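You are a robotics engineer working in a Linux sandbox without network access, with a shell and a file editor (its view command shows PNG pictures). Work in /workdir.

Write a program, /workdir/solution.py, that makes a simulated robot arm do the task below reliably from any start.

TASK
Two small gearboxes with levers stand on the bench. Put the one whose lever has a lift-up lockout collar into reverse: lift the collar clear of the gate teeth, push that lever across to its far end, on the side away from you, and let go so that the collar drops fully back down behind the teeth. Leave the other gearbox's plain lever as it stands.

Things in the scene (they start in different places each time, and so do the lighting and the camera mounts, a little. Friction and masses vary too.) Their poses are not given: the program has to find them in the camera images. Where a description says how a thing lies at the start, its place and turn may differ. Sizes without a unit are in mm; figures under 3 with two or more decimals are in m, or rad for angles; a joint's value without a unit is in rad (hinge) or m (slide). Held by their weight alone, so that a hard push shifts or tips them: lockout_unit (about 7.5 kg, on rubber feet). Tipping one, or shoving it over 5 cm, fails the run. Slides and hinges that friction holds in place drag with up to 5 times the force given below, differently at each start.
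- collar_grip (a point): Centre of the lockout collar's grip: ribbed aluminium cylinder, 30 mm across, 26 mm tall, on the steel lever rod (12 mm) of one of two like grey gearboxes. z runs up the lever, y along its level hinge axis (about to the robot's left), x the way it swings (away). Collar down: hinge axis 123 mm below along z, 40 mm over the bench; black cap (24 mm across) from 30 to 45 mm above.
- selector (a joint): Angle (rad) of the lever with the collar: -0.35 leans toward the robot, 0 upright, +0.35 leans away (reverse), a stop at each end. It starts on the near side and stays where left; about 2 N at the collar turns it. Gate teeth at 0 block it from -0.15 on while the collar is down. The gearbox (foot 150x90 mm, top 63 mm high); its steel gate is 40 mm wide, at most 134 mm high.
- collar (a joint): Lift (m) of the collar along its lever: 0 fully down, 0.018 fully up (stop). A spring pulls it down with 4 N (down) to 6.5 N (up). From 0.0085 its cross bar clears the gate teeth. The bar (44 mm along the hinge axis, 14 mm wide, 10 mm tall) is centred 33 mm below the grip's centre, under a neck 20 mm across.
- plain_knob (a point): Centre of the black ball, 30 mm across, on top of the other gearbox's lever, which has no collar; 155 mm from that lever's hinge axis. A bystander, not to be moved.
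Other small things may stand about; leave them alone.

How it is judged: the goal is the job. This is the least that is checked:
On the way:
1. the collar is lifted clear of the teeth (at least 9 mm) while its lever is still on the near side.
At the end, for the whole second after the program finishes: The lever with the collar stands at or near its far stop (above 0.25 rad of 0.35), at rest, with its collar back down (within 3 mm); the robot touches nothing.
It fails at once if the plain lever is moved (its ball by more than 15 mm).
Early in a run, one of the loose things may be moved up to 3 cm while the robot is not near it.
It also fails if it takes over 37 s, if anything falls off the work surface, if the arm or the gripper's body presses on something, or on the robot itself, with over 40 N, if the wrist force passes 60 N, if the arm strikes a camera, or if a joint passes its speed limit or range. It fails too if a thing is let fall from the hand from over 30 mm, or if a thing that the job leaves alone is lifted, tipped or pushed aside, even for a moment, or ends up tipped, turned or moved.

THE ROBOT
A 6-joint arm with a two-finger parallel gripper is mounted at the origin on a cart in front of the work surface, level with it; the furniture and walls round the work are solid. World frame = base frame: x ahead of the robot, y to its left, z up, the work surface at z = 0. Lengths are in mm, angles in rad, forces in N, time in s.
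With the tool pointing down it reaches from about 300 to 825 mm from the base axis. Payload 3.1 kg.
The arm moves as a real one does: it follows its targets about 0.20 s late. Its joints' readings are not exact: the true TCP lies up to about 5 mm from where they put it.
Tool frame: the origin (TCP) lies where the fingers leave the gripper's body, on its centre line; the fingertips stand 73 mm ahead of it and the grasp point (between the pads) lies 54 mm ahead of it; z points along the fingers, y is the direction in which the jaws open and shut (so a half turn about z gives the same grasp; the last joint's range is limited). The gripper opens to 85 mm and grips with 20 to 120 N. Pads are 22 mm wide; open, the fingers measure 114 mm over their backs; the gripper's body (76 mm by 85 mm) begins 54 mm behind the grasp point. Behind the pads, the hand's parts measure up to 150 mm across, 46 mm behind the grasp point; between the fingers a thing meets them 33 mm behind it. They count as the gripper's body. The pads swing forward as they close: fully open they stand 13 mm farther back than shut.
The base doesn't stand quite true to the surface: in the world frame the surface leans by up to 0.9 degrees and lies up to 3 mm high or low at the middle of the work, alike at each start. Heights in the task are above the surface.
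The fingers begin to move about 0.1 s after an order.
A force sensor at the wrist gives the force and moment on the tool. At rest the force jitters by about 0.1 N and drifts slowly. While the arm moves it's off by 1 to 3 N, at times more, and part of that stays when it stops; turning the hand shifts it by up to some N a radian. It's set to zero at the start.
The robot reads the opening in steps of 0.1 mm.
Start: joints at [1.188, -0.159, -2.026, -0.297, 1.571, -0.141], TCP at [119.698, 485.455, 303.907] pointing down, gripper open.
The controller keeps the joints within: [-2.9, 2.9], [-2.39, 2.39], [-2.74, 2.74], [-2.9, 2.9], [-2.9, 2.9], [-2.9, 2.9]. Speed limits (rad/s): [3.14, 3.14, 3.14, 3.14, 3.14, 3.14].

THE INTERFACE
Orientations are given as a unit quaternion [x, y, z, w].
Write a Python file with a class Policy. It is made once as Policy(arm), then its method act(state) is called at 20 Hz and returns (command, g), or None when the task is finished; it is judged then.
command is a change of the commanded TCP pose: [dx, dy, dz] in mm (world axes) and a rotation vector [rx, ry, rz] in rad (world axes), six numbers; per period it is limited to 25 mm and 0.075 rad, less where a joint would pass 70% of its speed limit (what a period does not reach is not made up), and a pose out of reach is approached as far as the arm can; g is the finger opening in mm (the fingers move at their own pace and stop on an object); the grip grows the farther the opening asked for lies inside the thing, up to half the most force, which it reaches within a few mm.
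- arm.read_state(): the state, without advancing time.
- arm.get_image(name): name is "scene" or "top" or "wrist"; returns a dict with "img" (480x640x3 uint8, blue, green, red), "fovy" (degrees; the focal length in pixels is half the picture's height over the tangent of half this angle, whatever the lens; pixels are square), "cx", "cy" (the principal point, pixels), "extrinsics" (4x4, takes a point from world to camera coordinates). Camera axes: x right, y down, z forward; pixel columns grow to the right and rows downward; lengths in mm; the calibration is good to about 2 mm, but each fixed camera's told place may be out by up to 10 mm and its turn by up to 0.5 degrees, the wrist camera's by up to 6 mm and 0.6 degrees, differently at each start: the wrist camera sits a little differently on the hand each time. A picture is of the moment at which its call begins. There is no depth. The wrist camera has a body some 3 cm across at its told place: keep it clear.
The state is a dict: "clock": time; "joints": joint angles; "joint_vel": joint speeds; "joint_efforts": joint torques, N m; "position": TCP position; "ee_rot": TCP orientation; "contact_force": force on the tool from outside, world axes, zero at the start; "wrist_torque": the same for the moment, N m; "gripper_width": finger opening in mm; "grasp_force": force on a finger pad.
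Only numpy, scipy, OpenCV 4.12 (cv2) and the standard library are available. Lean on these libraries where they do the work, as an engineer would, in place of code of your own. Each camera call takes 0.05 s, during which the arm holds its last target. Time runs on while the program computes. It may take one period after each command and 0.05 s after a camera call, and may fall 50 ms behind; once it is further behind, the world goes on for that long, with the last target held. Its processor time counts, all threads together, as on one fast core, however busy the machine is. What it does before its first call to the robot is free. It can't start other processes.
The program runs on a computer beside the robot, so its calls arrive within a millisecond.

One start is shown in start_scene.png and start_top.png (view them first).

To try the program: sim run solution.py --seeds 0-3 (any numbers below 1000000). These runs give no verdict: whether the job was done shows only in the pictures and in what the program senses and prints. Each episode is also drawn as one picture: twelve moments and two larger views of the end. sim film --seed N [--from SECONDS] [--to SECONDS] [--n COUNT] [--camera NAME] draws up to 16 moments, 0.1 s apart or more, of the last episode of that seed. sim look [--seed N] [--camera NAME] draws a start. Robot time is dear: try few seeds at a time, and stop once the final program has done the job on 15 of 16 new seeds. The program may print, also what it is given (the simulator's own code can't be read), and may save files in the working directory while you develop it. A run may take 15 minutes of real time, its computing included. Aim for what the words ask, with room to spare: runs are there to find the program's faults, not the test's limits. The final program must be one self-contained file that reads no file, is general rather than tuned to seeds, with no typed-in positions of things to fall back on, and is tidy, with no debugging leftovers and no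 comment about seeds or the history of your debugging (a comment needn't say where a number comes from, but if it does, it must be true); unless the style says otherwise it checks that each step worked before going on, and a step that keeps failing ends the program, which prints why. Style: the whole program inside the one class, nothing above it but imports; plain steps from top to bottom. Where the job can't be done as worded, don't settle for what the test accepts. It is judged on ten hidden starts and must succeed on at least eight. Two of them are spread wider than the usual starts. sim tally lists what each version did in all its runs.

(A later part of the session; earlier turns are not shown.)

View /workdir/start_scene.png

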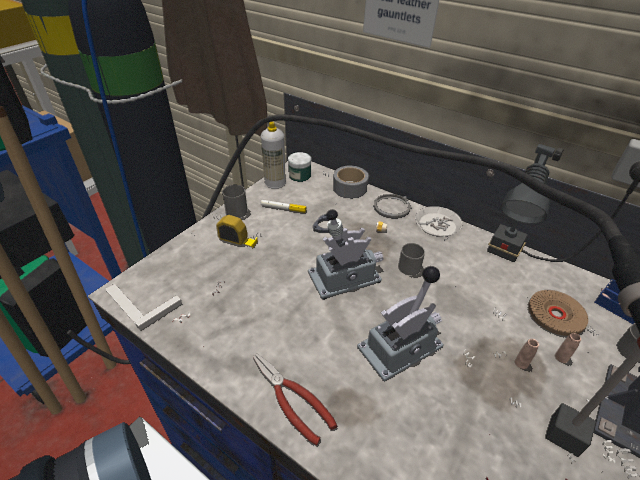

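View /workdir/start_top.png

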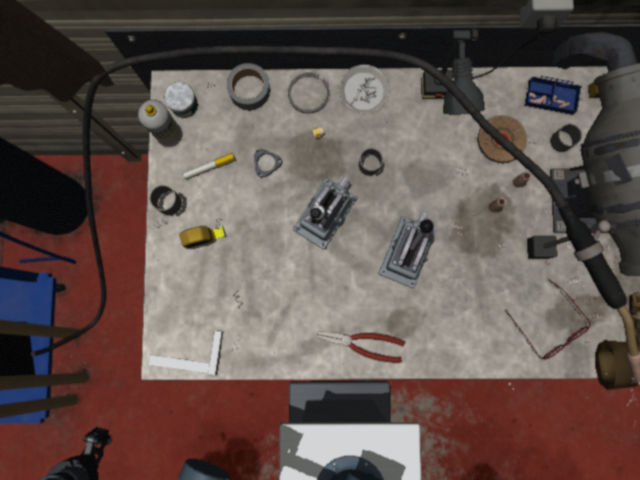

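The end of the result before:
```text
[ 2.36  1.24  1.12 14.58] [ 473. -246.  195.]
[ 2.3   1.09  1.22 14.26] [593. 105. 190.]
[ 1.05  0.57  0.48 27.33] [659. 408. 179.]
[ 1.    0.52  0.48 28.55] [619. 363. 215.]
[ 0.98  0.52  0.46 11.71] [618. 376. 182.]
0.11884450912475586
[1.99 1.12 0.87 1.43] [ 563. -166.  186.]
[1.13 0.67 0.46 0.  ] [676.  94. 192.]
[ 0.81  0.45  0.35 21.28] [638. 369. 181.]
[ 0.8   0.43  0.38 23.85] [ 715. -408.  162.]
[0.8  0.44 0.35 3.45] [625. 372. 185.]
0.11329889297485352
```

```bash
cd /workdir; cat > dev/t2.py <<'E'
import pickle,cv2,numpy as np,time
from scipy import ndimage
d=pickle.load(open('data/snap1.pkl','rb'));c=d['top'];E=np.array(c['extrinsics']);f=240/np.tan(np.radians(c['fovy'])/2)
out=[]
for s in range(4,13):
    img=cv2.imread(f'pics/look_{s}.png')
    xs,ys=np.meshgrid(np.arange(880,200,-3.),np.arange(480,-480,-3.),indexing='ij')
    Q=np.dstack([xs,ys,xs*0+20])@E[:3,:3].T+E[:3,3]; uv=(Q[...,:2]/Q[...,2:]*f+[c['cx'],c['cy']]).astype(np.float32)
    m=cv2.remap(img,uv,None,cv2.INTER_LINEAR).astype(np.float32)
    L=np.log(m+8);L-=np.median(L,axis=(0,1))
    dark=-L.mean(2); blue=L[...,0]-L[...,2]
    F=np.clip(dark/.5,0,1)+np.clip(blue/.12,0,1)
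    best=np.full(F.shape,-9.);by=best*0
    a,b=np.mgrid[40:-41:-1,40:-41:-1]*3.
    for yaw in np.radians(np.arange(-60,61,5)):
        u=abs(a*np.cos(yaw)+b*np.sin(yaw));v=abs(-a*np.sin(yaw)+b*np.cos(yaw))
        i=(u<75)&(v<45);o=(u<100)&(v<70)&~i
        S=cv2.filter2D(F,-1,(i/i.sum()-o/o.sum()).astype(np.float32))
        by[S>best]=yaw;best=np.maximum(best,S)
    mm=(best==ndimage.maximum_filter(best,31))
    r=sorted(zip(best[mm],xs[mm],ys[mm],np.degrees(by[mm])),reverse=True)[:4]
    print(s,np.round(r,2).tolist())
    out.append(cv2.resize((F*127).astype(np.uint8),None,fx=2,fy=2))
cv2.imwrite('pics/a.png',np.vstack([np.hstack(out[k:k+3]) for k in (0,3,6)]))
E
python3 dev/t2.py
```

View /workdir/pics/a.png

```text
4 [[1.35, 592.0, -96.0, 25.0], [1.3, 535.0, 162.0, 30.0], [0.84, 205.0, -3.0, 60.0], [0.81, 205.0, 84.0, -60.0]]
5 [[1.39, 538.0, -237.0, -20.0], [1.3, 676.0, 66.0, -30.0], [0.96, 202.0, -30.0, 0.0], [0.94, 202.0, 105.0, 0.0]]
6 [[1.15, 616.0, -111.0, 5.0], [1.08, 511.0, 108.0, 10.0], [0.96, 202.0, 114.0, 0.0], [0.94, 202.0, -18.0, 0.0]]
7 [[1.32, 619.0, -72.0, 5.0], [1.25, 586.0, 237.0, 20.0], [1.1, 202.0, 135.0, 0.0], [1.03, 202.0, -3.0, 0.0]]
8 [[1.44, 523.0, 177.0, -10.0], [1.4, 451.0, -165.0, -25.0], [0.91, 202.0, -24.0, 0.0], [0.91, 691.0, -474.0, -15.0]]
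9 [[1.4, 577.0, 135.0, 20.0], [1.37, 565.0, -63.0, 15.0], [1.0, 202.0, 96.0, 0.0], [0.98, 205.0, -39.0, 0.0]]
10 [[1.34, 526.0, -204.0, 25.0], [1.23, 520.0, 84.0, -5.0], [1.01, 691.0, -477.0, 0.0], [0.98, 202.0, 123.0, 0.0]]
11 [[1.16, 463.0, 126.0, -10.0], [1.13, 520.0, -93.0, -5.0], [0.77, 202.0, 6.0, -60.0], [0.76, 202.0, 81.0, -60.0]]
12 [[1.13, 667.0, -60.0, -10.0], [1.1, 646.0, 153.0, 10.0], [1.03, 205.0, 123.0, 0.0], [0.92, 208.0, -9.0, 0.0]]
```

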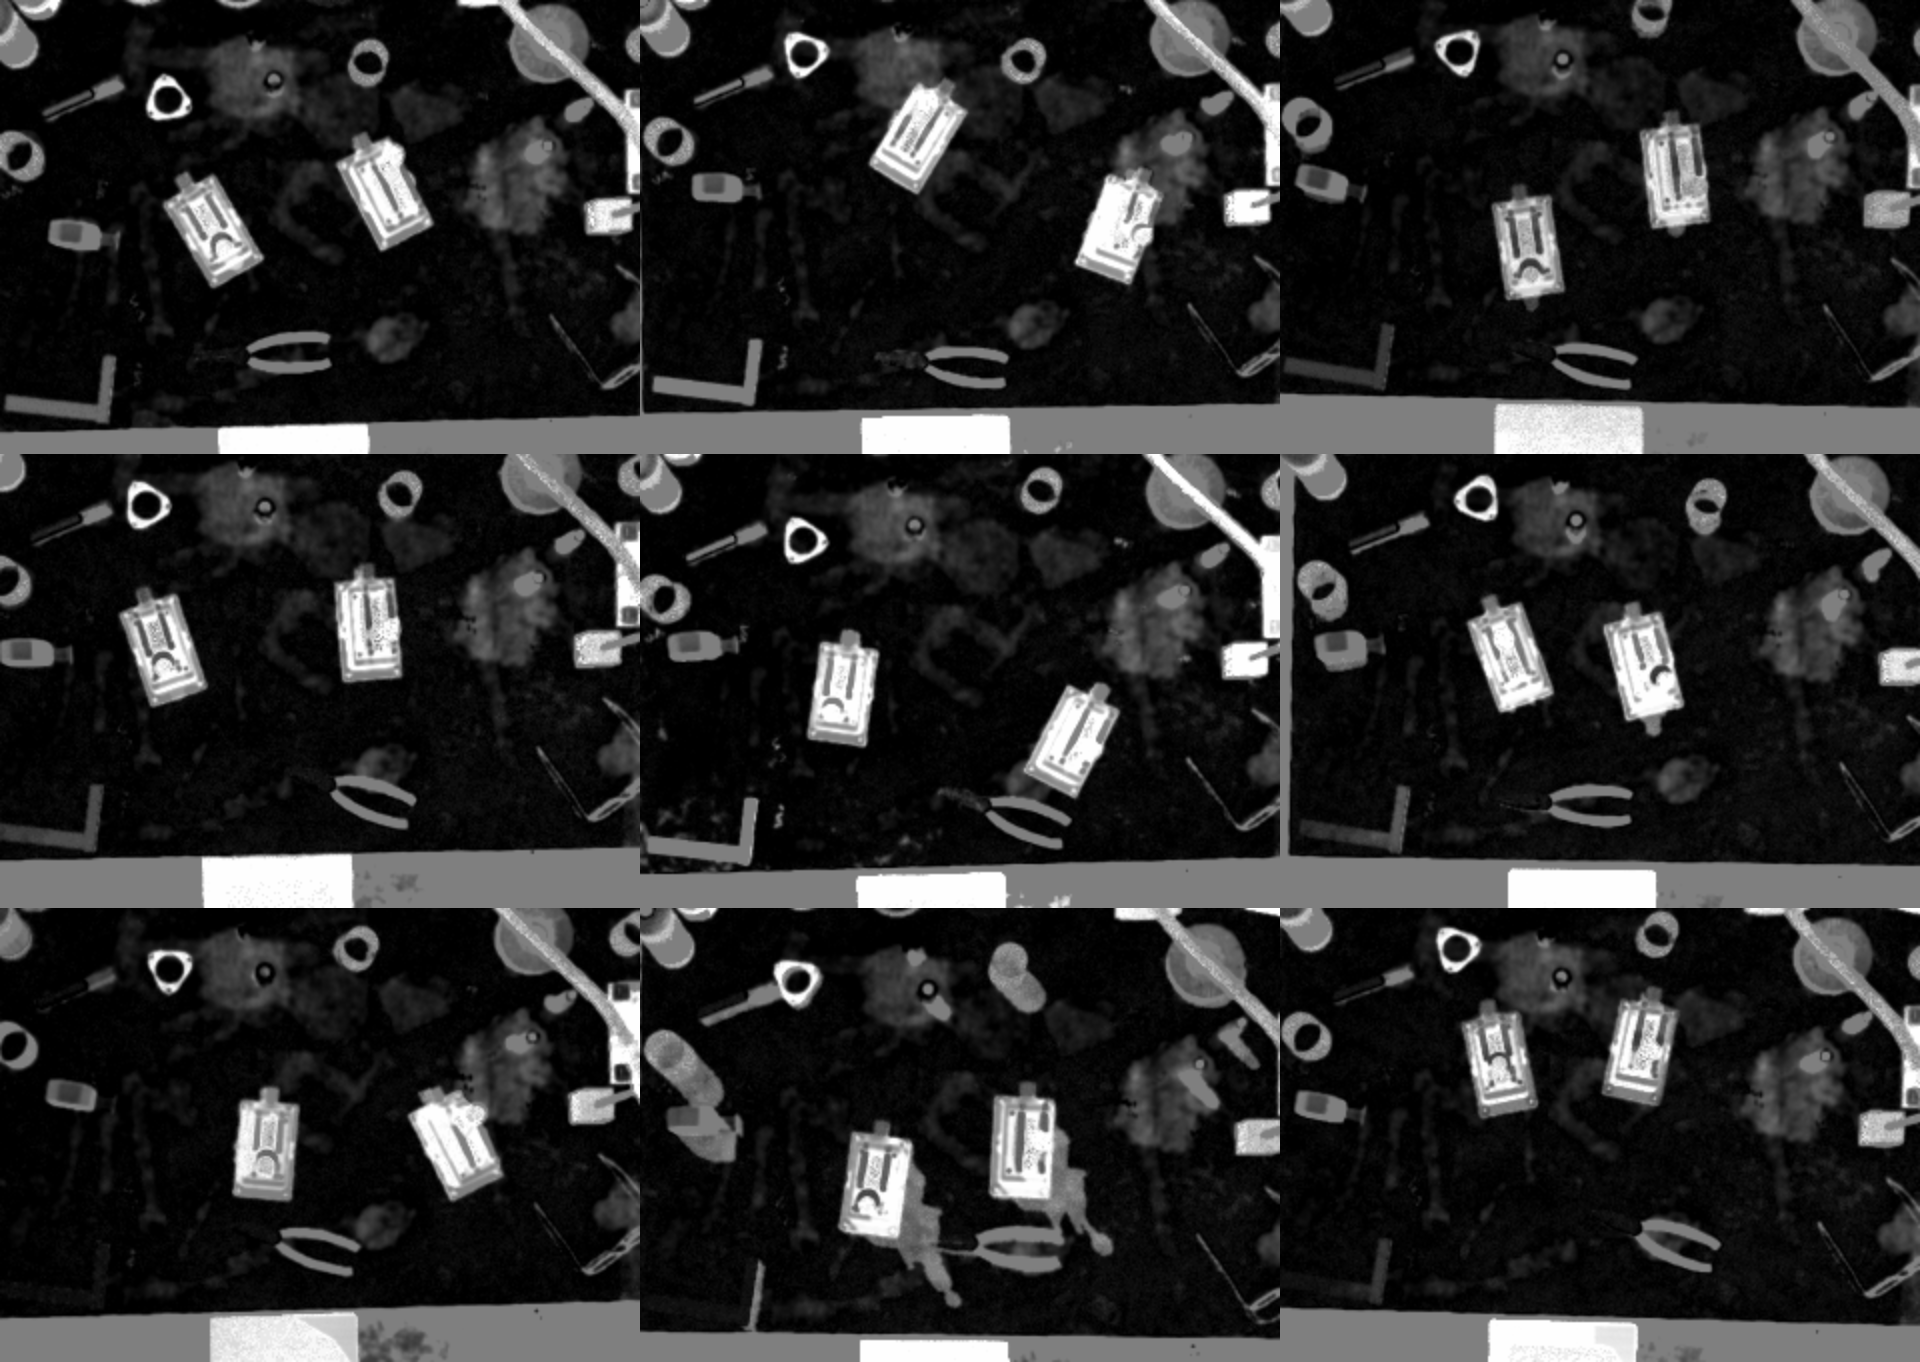

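```bash
cd /workdir; python3 - <<'E'
s=open('dev/survey.py').read()
i=s.index('    def blobs');j=s.index('    def move')
s=s[:i]+'''    def boxes(s,c):
        xs,ys=np.meshgrid(np.arange(880,240,-3.),np.arange(480,-480,-3.),indexing='ij')
        uv=s.proj(c,np.dstack([xs,ys,xs*0+15])).astype(np.float32)
        L=np.log(cv2.remap(c['img'],uv,None,cv2.INTER_LINEAR).astype(np.float32)+8);L-=np.median(L,axis=(0,1))
        F=.5*np.clip(-L.mean(2)/.5,0,1)+np.clip((L[...,0]-L[...,2])/.12,0,1)
        a,b=np.mgrid[40:-41:-1,40:-41:-1]*3.
        yaws=np.radians(np.arange(-60,61,4));S=[]
        for yaw in yaws:
            u=abs(a*np.cos(yaw)+b*np.sin(yaw));v=abs(-a*np.sin(yaw)+b*np.cos(yaw))
            i=(u<75)&(v<45);o=(u<100)&(v<70)&~i
            S.append(cv2.filter2D(F,-1,(i/i.sum()-o/o.sum()).astype(np.float32)))
        S=np.array(S);best=S.max(0);by=yaws[S.argmax(0)]
        mm=(best==ndimage.maximum_filter(best,31))&(xs>320)&(abs(ys)<400)
        return sorted(zip(best[mm],xs[mm],ys[mm],by[mm]),reverse=True)[:3]
'''+s[j:]
i=s.index('        K=s.knobs')
s=s[:i]+'''        K=s.boxes(a);print(np.array(K));s.log['K']=K
        down=Rot.from_euler('x',np.pi)
        yield from s.move(np.array([400,250,380.]),down)
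        for k in sorted(K[:2],key=lambda k:-k[2]):
            Z=Rot.from_euler('z',k[3])
            for off,tilt in (([-20,0,370],0),([-130,0,320],-.45)):
                yield from s.move(np.array([k[1],k[2],0])+Z.apply(off),Z*Rot.from_euler('y',tilt)*down)
                c=s.shot('wrist'); c['st']=s.st; s.log['w'].append(c); print(s.st['position']-s.p,s.st['joints'],s.st['contact_force'])
        name='%d_%d'%tuple(K[0][1:3]);print(name)
        pickle.dump(s.log,open(f'/workdir/data/sv_{name}.pkl','wb'))
'''
open('dev/survey.py','w').write(s)
E
sim run dev/survey.py --seeds 10-12; python3 -c "
import pickle,glob,cv2,numpy as np
cv2.imwrite('pics/a.png',np.vstack([np.hstack([c['img'] for c in pickle.load(open(f,'rb'))['w']]) for f in sorted(glob.glob('data/sv_*'))]))"
```

View /workdir/pics/a.png

```text
seed 10: ran (10.18 s, 0.08 s of it while the program computed)
  peaks (forces smoothed over 0.04 s; joint_speed as a share of its limit): {'wrist_N': 3.28, 'joint_speed': 0.45}
  printed:
    [[   1.07  496.   -240.      0.42]
     [   1.01  496.     51.     -0.14]
     [   0.25  838.   -333.      0.56]]
    [0.59 2.97 5.07] [-0.03 -0.27 -1.92 -0.09  1.57  0.11] [ 2.    1.48 -0.01]
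    [1.47 4.15 6.38] [ 0.04 -0.73 -2.61 -0.77  1.49  0.16] [ 2.81  1.28 -0.06]
    [-0.21  1.34  5.01] [-0.61 -0.09 -1.77 -0.12  1.58 -1.03] [ 0.92  1.2  -0.14]
    [1.59 2.91 5.58] [-0.95 -0.32 -2.19 -0.41  2.02 -1.35] [ 1.51  1.51 -0.12]
    496_-240
seed 11: ran (9.58 s, 0.08 s of it while the program computed)
  peaks (forces smoothed over 0.04 s; joint_speed as a share of its limit): {'wrist_N': 3.49, 'joint_speed': 0.46}
  printed:
    [[   0.99  463.    117.     -0.14]
     [   0.97  520.   -102.     -0.07]
     [   0.28  745.    267.     -0.91]]
    [0.92 2.97 5.43] [ 0.12 -0.33 -1.96 -0.07  1.56  0.26] [-1.6   1.99  0.06]
    [0.87 3.58 5.59] [ 0.28 -0.78 -2.61 -0.69  1.39  0.38] [-3.04  1.92 -1.22]
    [0.2  1.09 4.99] [-0.33 -0.18 -1.85 -0.11  1.57 -0.26] [-1.66  1.98 -0.03]
    [1.65 2.93 5.96] [-0.47 -0.62 -2.56 -0.79  1.74 -0.36] [-3.05  1.75 -1.1 ]
    463_117
seed 12: ran (9.77 s, 0.07 s of it while the program computed)
  peaks (forces smoothed over 0.04 s; joint_speed as a share of its limit): {'wrist_N': 2.39, 'joint_speed': 0.6}
  printed:
    [[   0.96  658.    -75.     -0.21]
     [   0.95  634.    138.      0.21]
     [   0.24  823.   -351.      1.05]]
    [0.79 2.96 5.48] [ 0.11  0.18 -1.48 -0.11  1.57 -0.1 ] [ 0.29  1.64 -0.15]
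    [2.06 2.9  5.68] [ 0.07 -0.12 -2.26 -1.03  1.63 -0.13] [ 0.71  1.48 -0.13]
    [0.46 3.26 5.24] [-0.21  0.22 -1.44 -0.1   1.57 -0.01] [0.69 1.79 0.18]
    [1.97 2.34 5.44] [-0.22 -0.07 -2.23 -1.04  1.57 -0.01] [ 1.21  1.57 -0.02]
    658_-75
seed 10 drawn, picture: /workdir/pics/film_5_10.png
seed 11 drawn, picture: /workdir/pics/film_5_11.png
seed 12 drawn, picture: /workdir/pics/film_5_12.png
3 run
```

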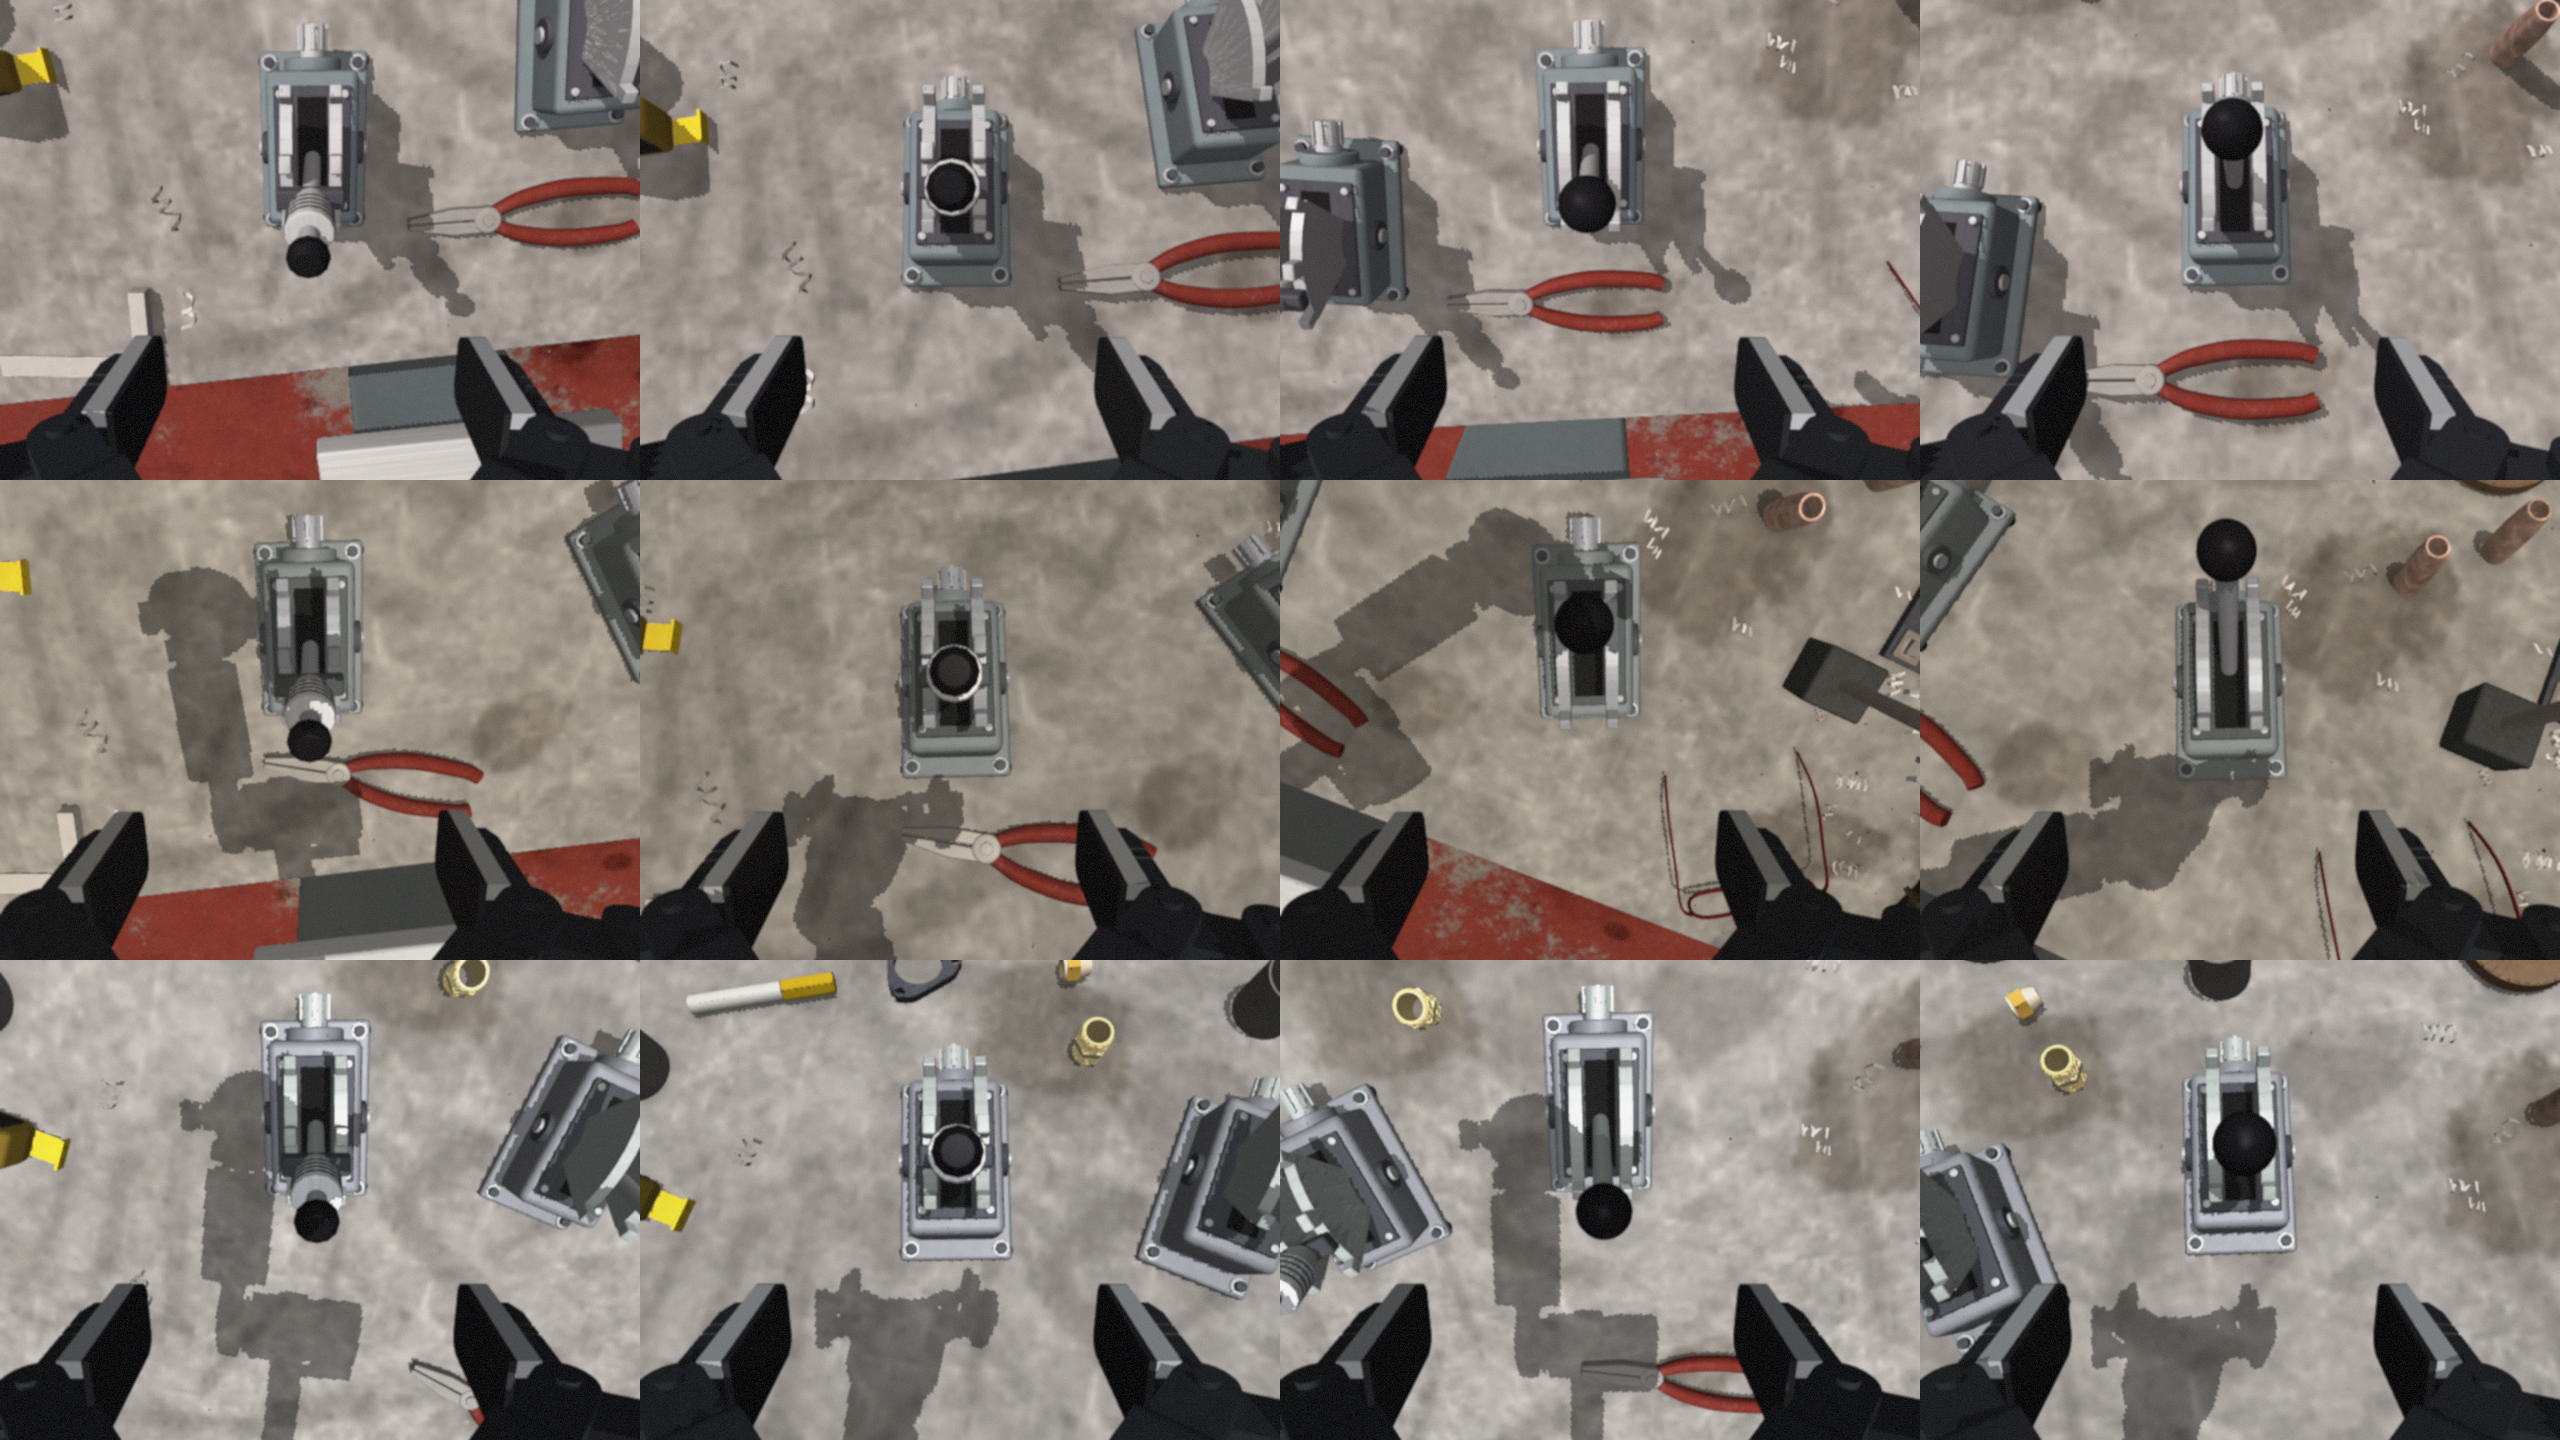

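```bash
cd /workdir; cat > dev/k.py <<'E'
import pickle,glob,cv2,numpy as np
from scipy.spatial.transform import Rotation as Rot
from scipy.optimize import least_squares
np.set_printoptions(precision=3,suppress=True,linewidth=150)
L=[pickle.load(open(f,'rb')) for f in sorted(glob.glob('data/sv_*'))]
tr=[s for l in L for s in l['tr']][::3]
Q=np.array([s['joints'] for s in tr]);P=np.array([s['position'] for s in tr]);R=Rot.from_quat([s['ee_rot'] for s in tr])
# planar regression
c,s=np.cos(Q[:,0]),np.sin(Q[:,0]);z=R.as_matrix()[:,:,2]
rad=lambda V:V[:,0]*c+V[:,1]*s;lat=lambda V:-V[:,0]*s+V[:,1]*c
for s3 in(1,-1):
  for s4 in (1,-1):
    a=Q[:,1];b=a+s3*Q[:,2];d=b+s4*Q[:,3]
    A=np.c_[np.ones(len(a)),np.sin(a),np.cos(a),np.sin(b),np.cos(b),np.sin(d),np.cos(d)]
    for nm,y,e in(('r',rad(P),rad(z)),('z',P[:,2],z[:,2])):
        B=np.c_[A,e];x=np.linalg.lstsq(B,y,rcond=None)[0];print(s3,s4,nm,x,(B@x-y).std())
B=np.c_[np.ones(len(c)),lat(z)];x=np.linalg.lstsq(B,lat(P),rcond=None)[0];print(x,(B@x-lat(P)).std())
for s in L[0]['tr'][:12]: print(s['clock'],s['position'],s['contact_force'])
for l in L:
  for c in l['w'][:2]:
    st=c['st'];Rt=Rot.from_quat(st['ee_rot']);print(Rt.inv().apply(c['T'][:3,3]-st['position']),(Rt.inv()*Rot.from_matrix(c['T'][:3,:3])).as_rotvec(),c['f'],c['cx'],c['cy'])
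cv2.imwrite('pics/a.png',np.vstack([np.hstack([cv2.resize(l['w'][k]['img'][10:310,235:395],None,fx=3,fy=3,interpolation=cv2.INTER_CUBIC) for l in L[::2] for k in (0,1)])]))
E
python3 dev/k.py
```

View /workdir/pics/a.png

View /workdir/pics/film_5_11.png

```text
1 1 r [ 107.816  -58.487  559.905   97.046  311.808   -3.773 -103.342   86.981] 0.9189300476580842
1 1 z [ -181.693 -1055.307   449.842  -415.933   604.578   185.337   -88.744    63.615] 7.016369204292293
1 -1 r [ 951.708 1038.445 -467.13  -107.537    3.51    31.123 -372.675  442.2  ] 3.8887556850023404
1 -1 z [-1356.036 -1382.371  2014.411    37.161   439.386   230.091   259.725   -35.313] 4.836462903203908
-1 1 r [  0.   338.05  -0.   356.35   0.   207.65  -0.   159.91] 1.028243803955262e-13
-1 1 z [234.23   0.   338.05   0.   356.35   0.   207.65 159.91] 1.0460950030983501e-13
-1 -1 r [391.112 335.809  33.085  86.65   54.025  54.282 -22.8   153.529] 0.44712692942546084
-1 -1 z [ 478.871    2.347  328.615 -125.465  772.088 -122.273 -164.623  142.049] 1.5807216762136171
[ 70.29 159.91] 3.521311013333806e-14
0.0 [118.808 482.695 298.679] [0. 0. 0.]
0.2333 [118.827 482.682 298.726] [ 0.042 -0.017 -0.022]
0.2833 [118.818 482.671 298.771] [ 0.103  0.023 -0.141]
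0.3333 [118.81  482.62  299.015] [ 0.378  0.043 -0.189]
0.3833 [119.011 482.455 299.787] [ 0.103 -0.011 -0.187]
0.4333 [119.779 482.054 301.257] [ 0.105 -0.061 -0.593]
0.4833 [121.159 481.388 303.533] [-0.407  0.273 -0.852]
0.5333 [124.027 479.998 306.482] [-0.567  0.045 -0.013]
0.5833 [129.118 476.866 308.617] [0.104 0.857 0.436]
0.6333 [134.31  472.732 309.751] [-0.755  0.889 -0.879]
0.6833 [140.596 467.875 311.15 ] [-0.113  0.128 -0.821]
0.7333 [147.358 462.556 312.955] [-0.918 -0.097 -0.949]
[ 76.904   3.078 -70.569] [-0.237 -0.239  1.558] 510.55493588688444 312.6074051532508 232.720351174556
[ 76.904   3.083 -70.576] [-0.237 -0.239  1.558] 510.55493588688444 312.6074051532508 232.720351174556
[ 76.902   3.084 -70.579] [-0.237 -0.239  1.558] 510.55493588688444 312.6074051532508 232.720351174556
[ 76.901   3.077 -70.571] [-0.237 -0.239  1.558] 510.55493588688444 312.6074051532508 232.720351174556
[ 76.906   3.071 -70.585] [-0.237 -0.239  1.558] 510.55493588688444 312.6074051532508 232.720351174556
[ 76.909   3.068 -70.59 ] [-0.237 -0.239  1.558] 510.55493588688444 312.6074051532508 232.720351174556
```

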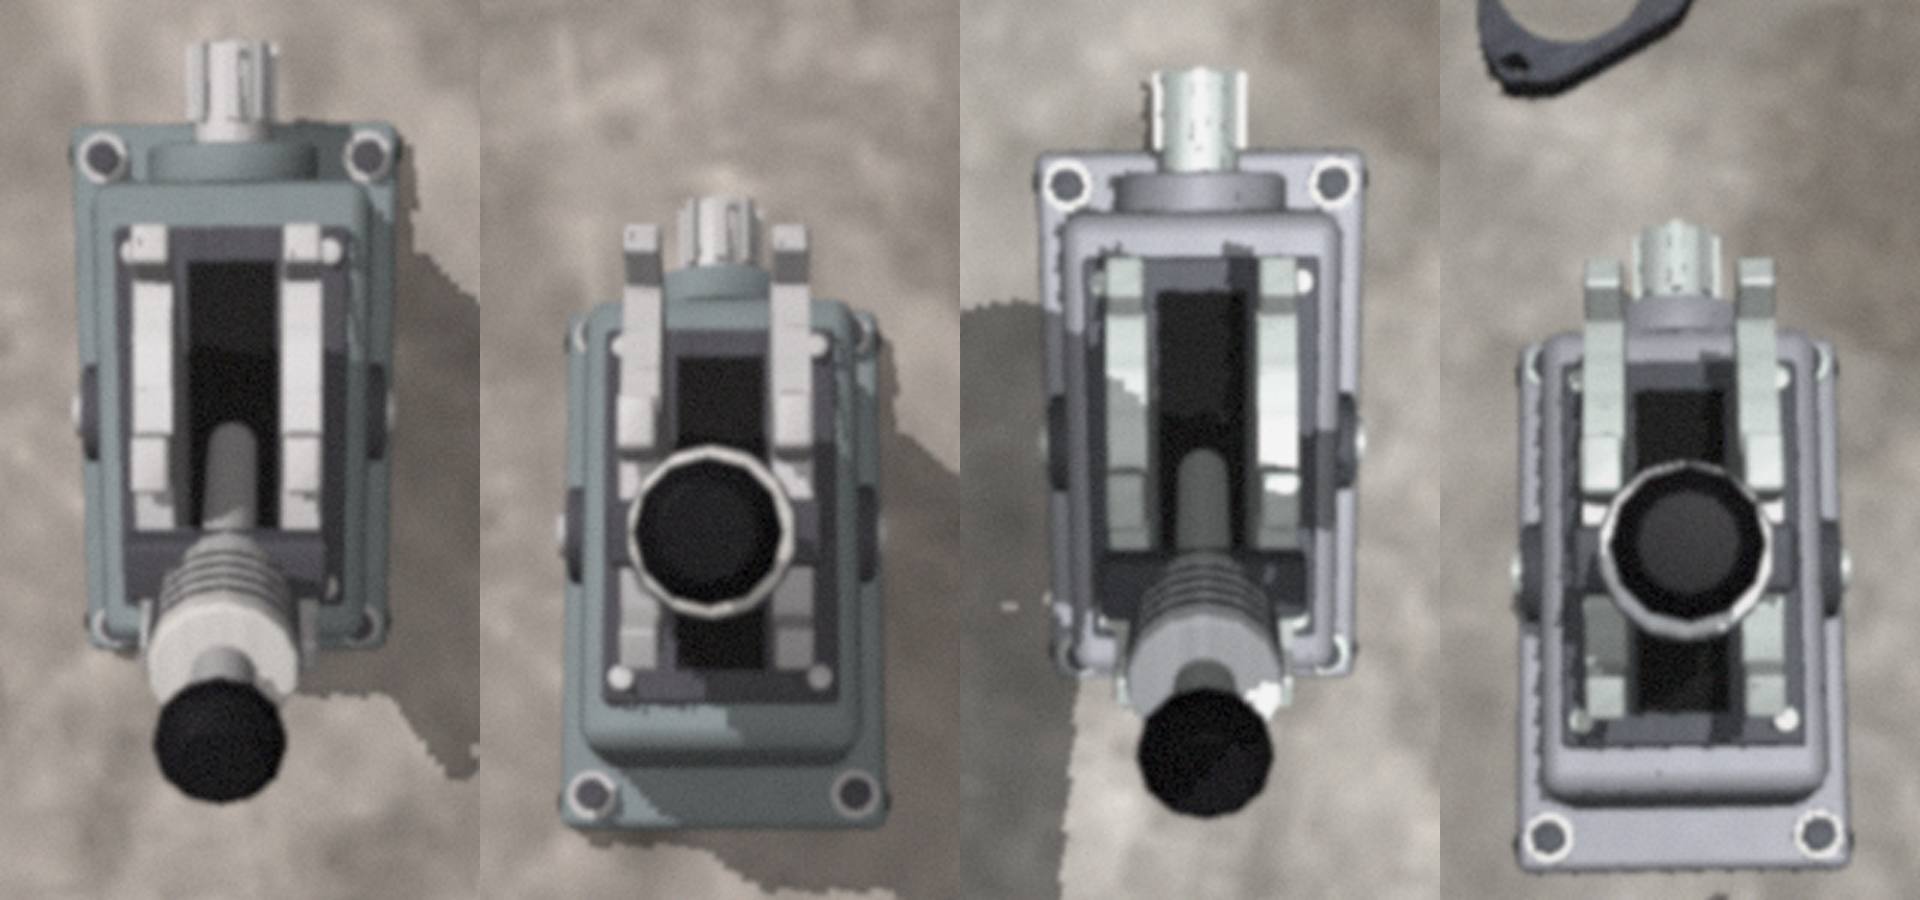

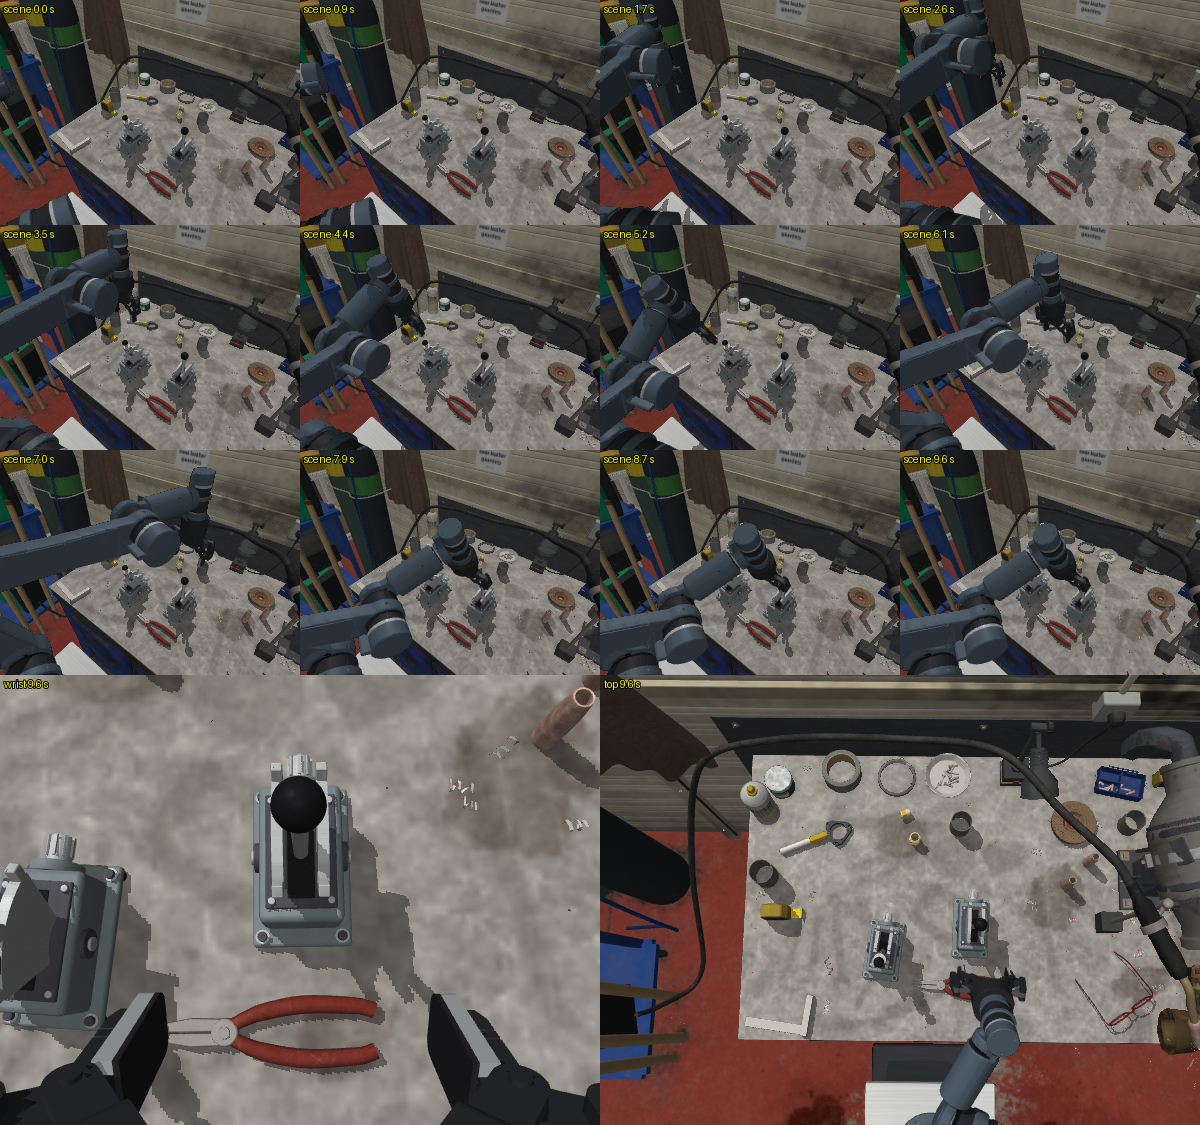

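```bash
cd /workdir; cat > dev/m.py <<'E'
import pickle,glob,cv2,numpy as np
from scipy.spatial.transform import Rotation as Rot
np.set_printoptions(precision=1,suppress=True,linewidth=150)
L=[pickle.load(open(f,'rb')) for f in sorted(glob.glob('data/sv_*'))]
l=L[0];a,b=l['w'][:2]
def ray(c,u,v):
    u=(u+.5)/3-.5+235;v=(v+.5)/3-.5+10
    return c['T'][:3,3],c['T'][:3,:3]@[(u-c['cx'])/c['f'],(v-c['cy'])/c['f'],1]
Z=Rot.from_euler('z',-0.15).inv();O=np.array([463,117,0])
def tri(p,q):
    oa,da=ray(a,*p);ob,db=ray(b,q[0]-480,q[1]);t=np.linalg.lstsq(np.c_[da,-db],ob-oa,rcond=None)[0];return Z.apply((oa+t[0]*da+ob+t[1]*db)/2-O)
def pl(c,p,z):
    o,d=ray(c,p[0]-(480 if c is b else 0),p[1]);return Z.apply(o+d*(z-o[2])/d[2]-O)
for n,p,q in [('footfarL',(72,124),(567,313)),('footfarR',(398,122),(877,312)),('footnearL',(88,648),(562,826)),('footnearR',(385,648),(888,824)),('plateL',(115,228),(610,331)),('plateR',(348,226),(832,329)),('slotL',(188,262),(677,357)),('slotR',(277,261),(764,356)),('gL',(133,226),(624,226)),('gLi',(167,226),(658,226)),('gRi',(284,224),(772,226)),('gR',(320,224),(806,226)),('tooth',(133,436),(619,398)),('boltN',(105,623),(592,794)),('boltF',(103,157),(583,335)),('cap',(220,740),(709,531)),('boss',(78,412),(562,532))]: print(n,tri(p,q))
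for p in [(602,703),(838,702),(677,668),(765,668)]: print(pl(b,p,64))
for p in [(133,283),(133,380),(133,490)]: print(pl(a,p,120))
out=[]
for l in L:
    c=l['w'][0];st=c['st'];R=Rot.from_quat(st['ee_rot']);im=cv2.resize(c['img'],None,fx=3,fy=3,interpolation=cv2.INTER_CUBIC)
    im=(255*(im/255)**.6).astype(np.uint8)
    for s in(1,-1):
        P=R.apply([[11,s*42.7,23],[11,s*42.7,60],[-11,s*42.7,60],[-11,s*42.7,23]])+st['position'];E=np.array(c['extrinsics']);Q=P@E[:3,:3].T+E[:3,3];uv=Q[:,:2]/Q[:,2:]*c['f']+[c['cx'],c['cy']]
        cv2.polylines(im,[(uv*3+1).astype(np.int32)],True,(0,255,0))
    out.append(im[930:])
cv2.imwrite('pics/a.png',np.vstack(out))
E
python3 dev/m.py
```

View /workdir/pics/a.png

```text
footfarL [79.2 44.1  1.6]
footfarR [ 80.7 -45.4   1.6]
footnearL [-69.   41.4   5.7]
footnearR [-67.5 -47.    8.2]
plateL [52.5 28.1 55.9]
plateR [ 53.5 -28.3  56.4]
slotL [44.7 10.6 59. ]
slotR [ 45.1 -11.1  59.2]
gL [ 53.5  20.8 113.5]
gLi [ 53.6  13.6 113.5]
gRi [ 54.2 -10.9 112.8]
gR [ 54.3 -18.3 112.8]
tooth [ 11.2  20.4 124.5]
boltN [-60.4  34.6   8.6]
boltF [70.4 37.1  7.1]
cap [-33.2   1.4 190.6]
boss [ 5.1 40.3 37. ]
[-43.1  26.7  64. ]
[-42.2 -29.1  64. ]
[-34.5   9.1  64. ]
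[-34.2 -11.8  64. ]
[ 42.2  20.6 120. ]
[ 22.3  20.7 120. ]
[ -1.1  20.9 120. ]
```

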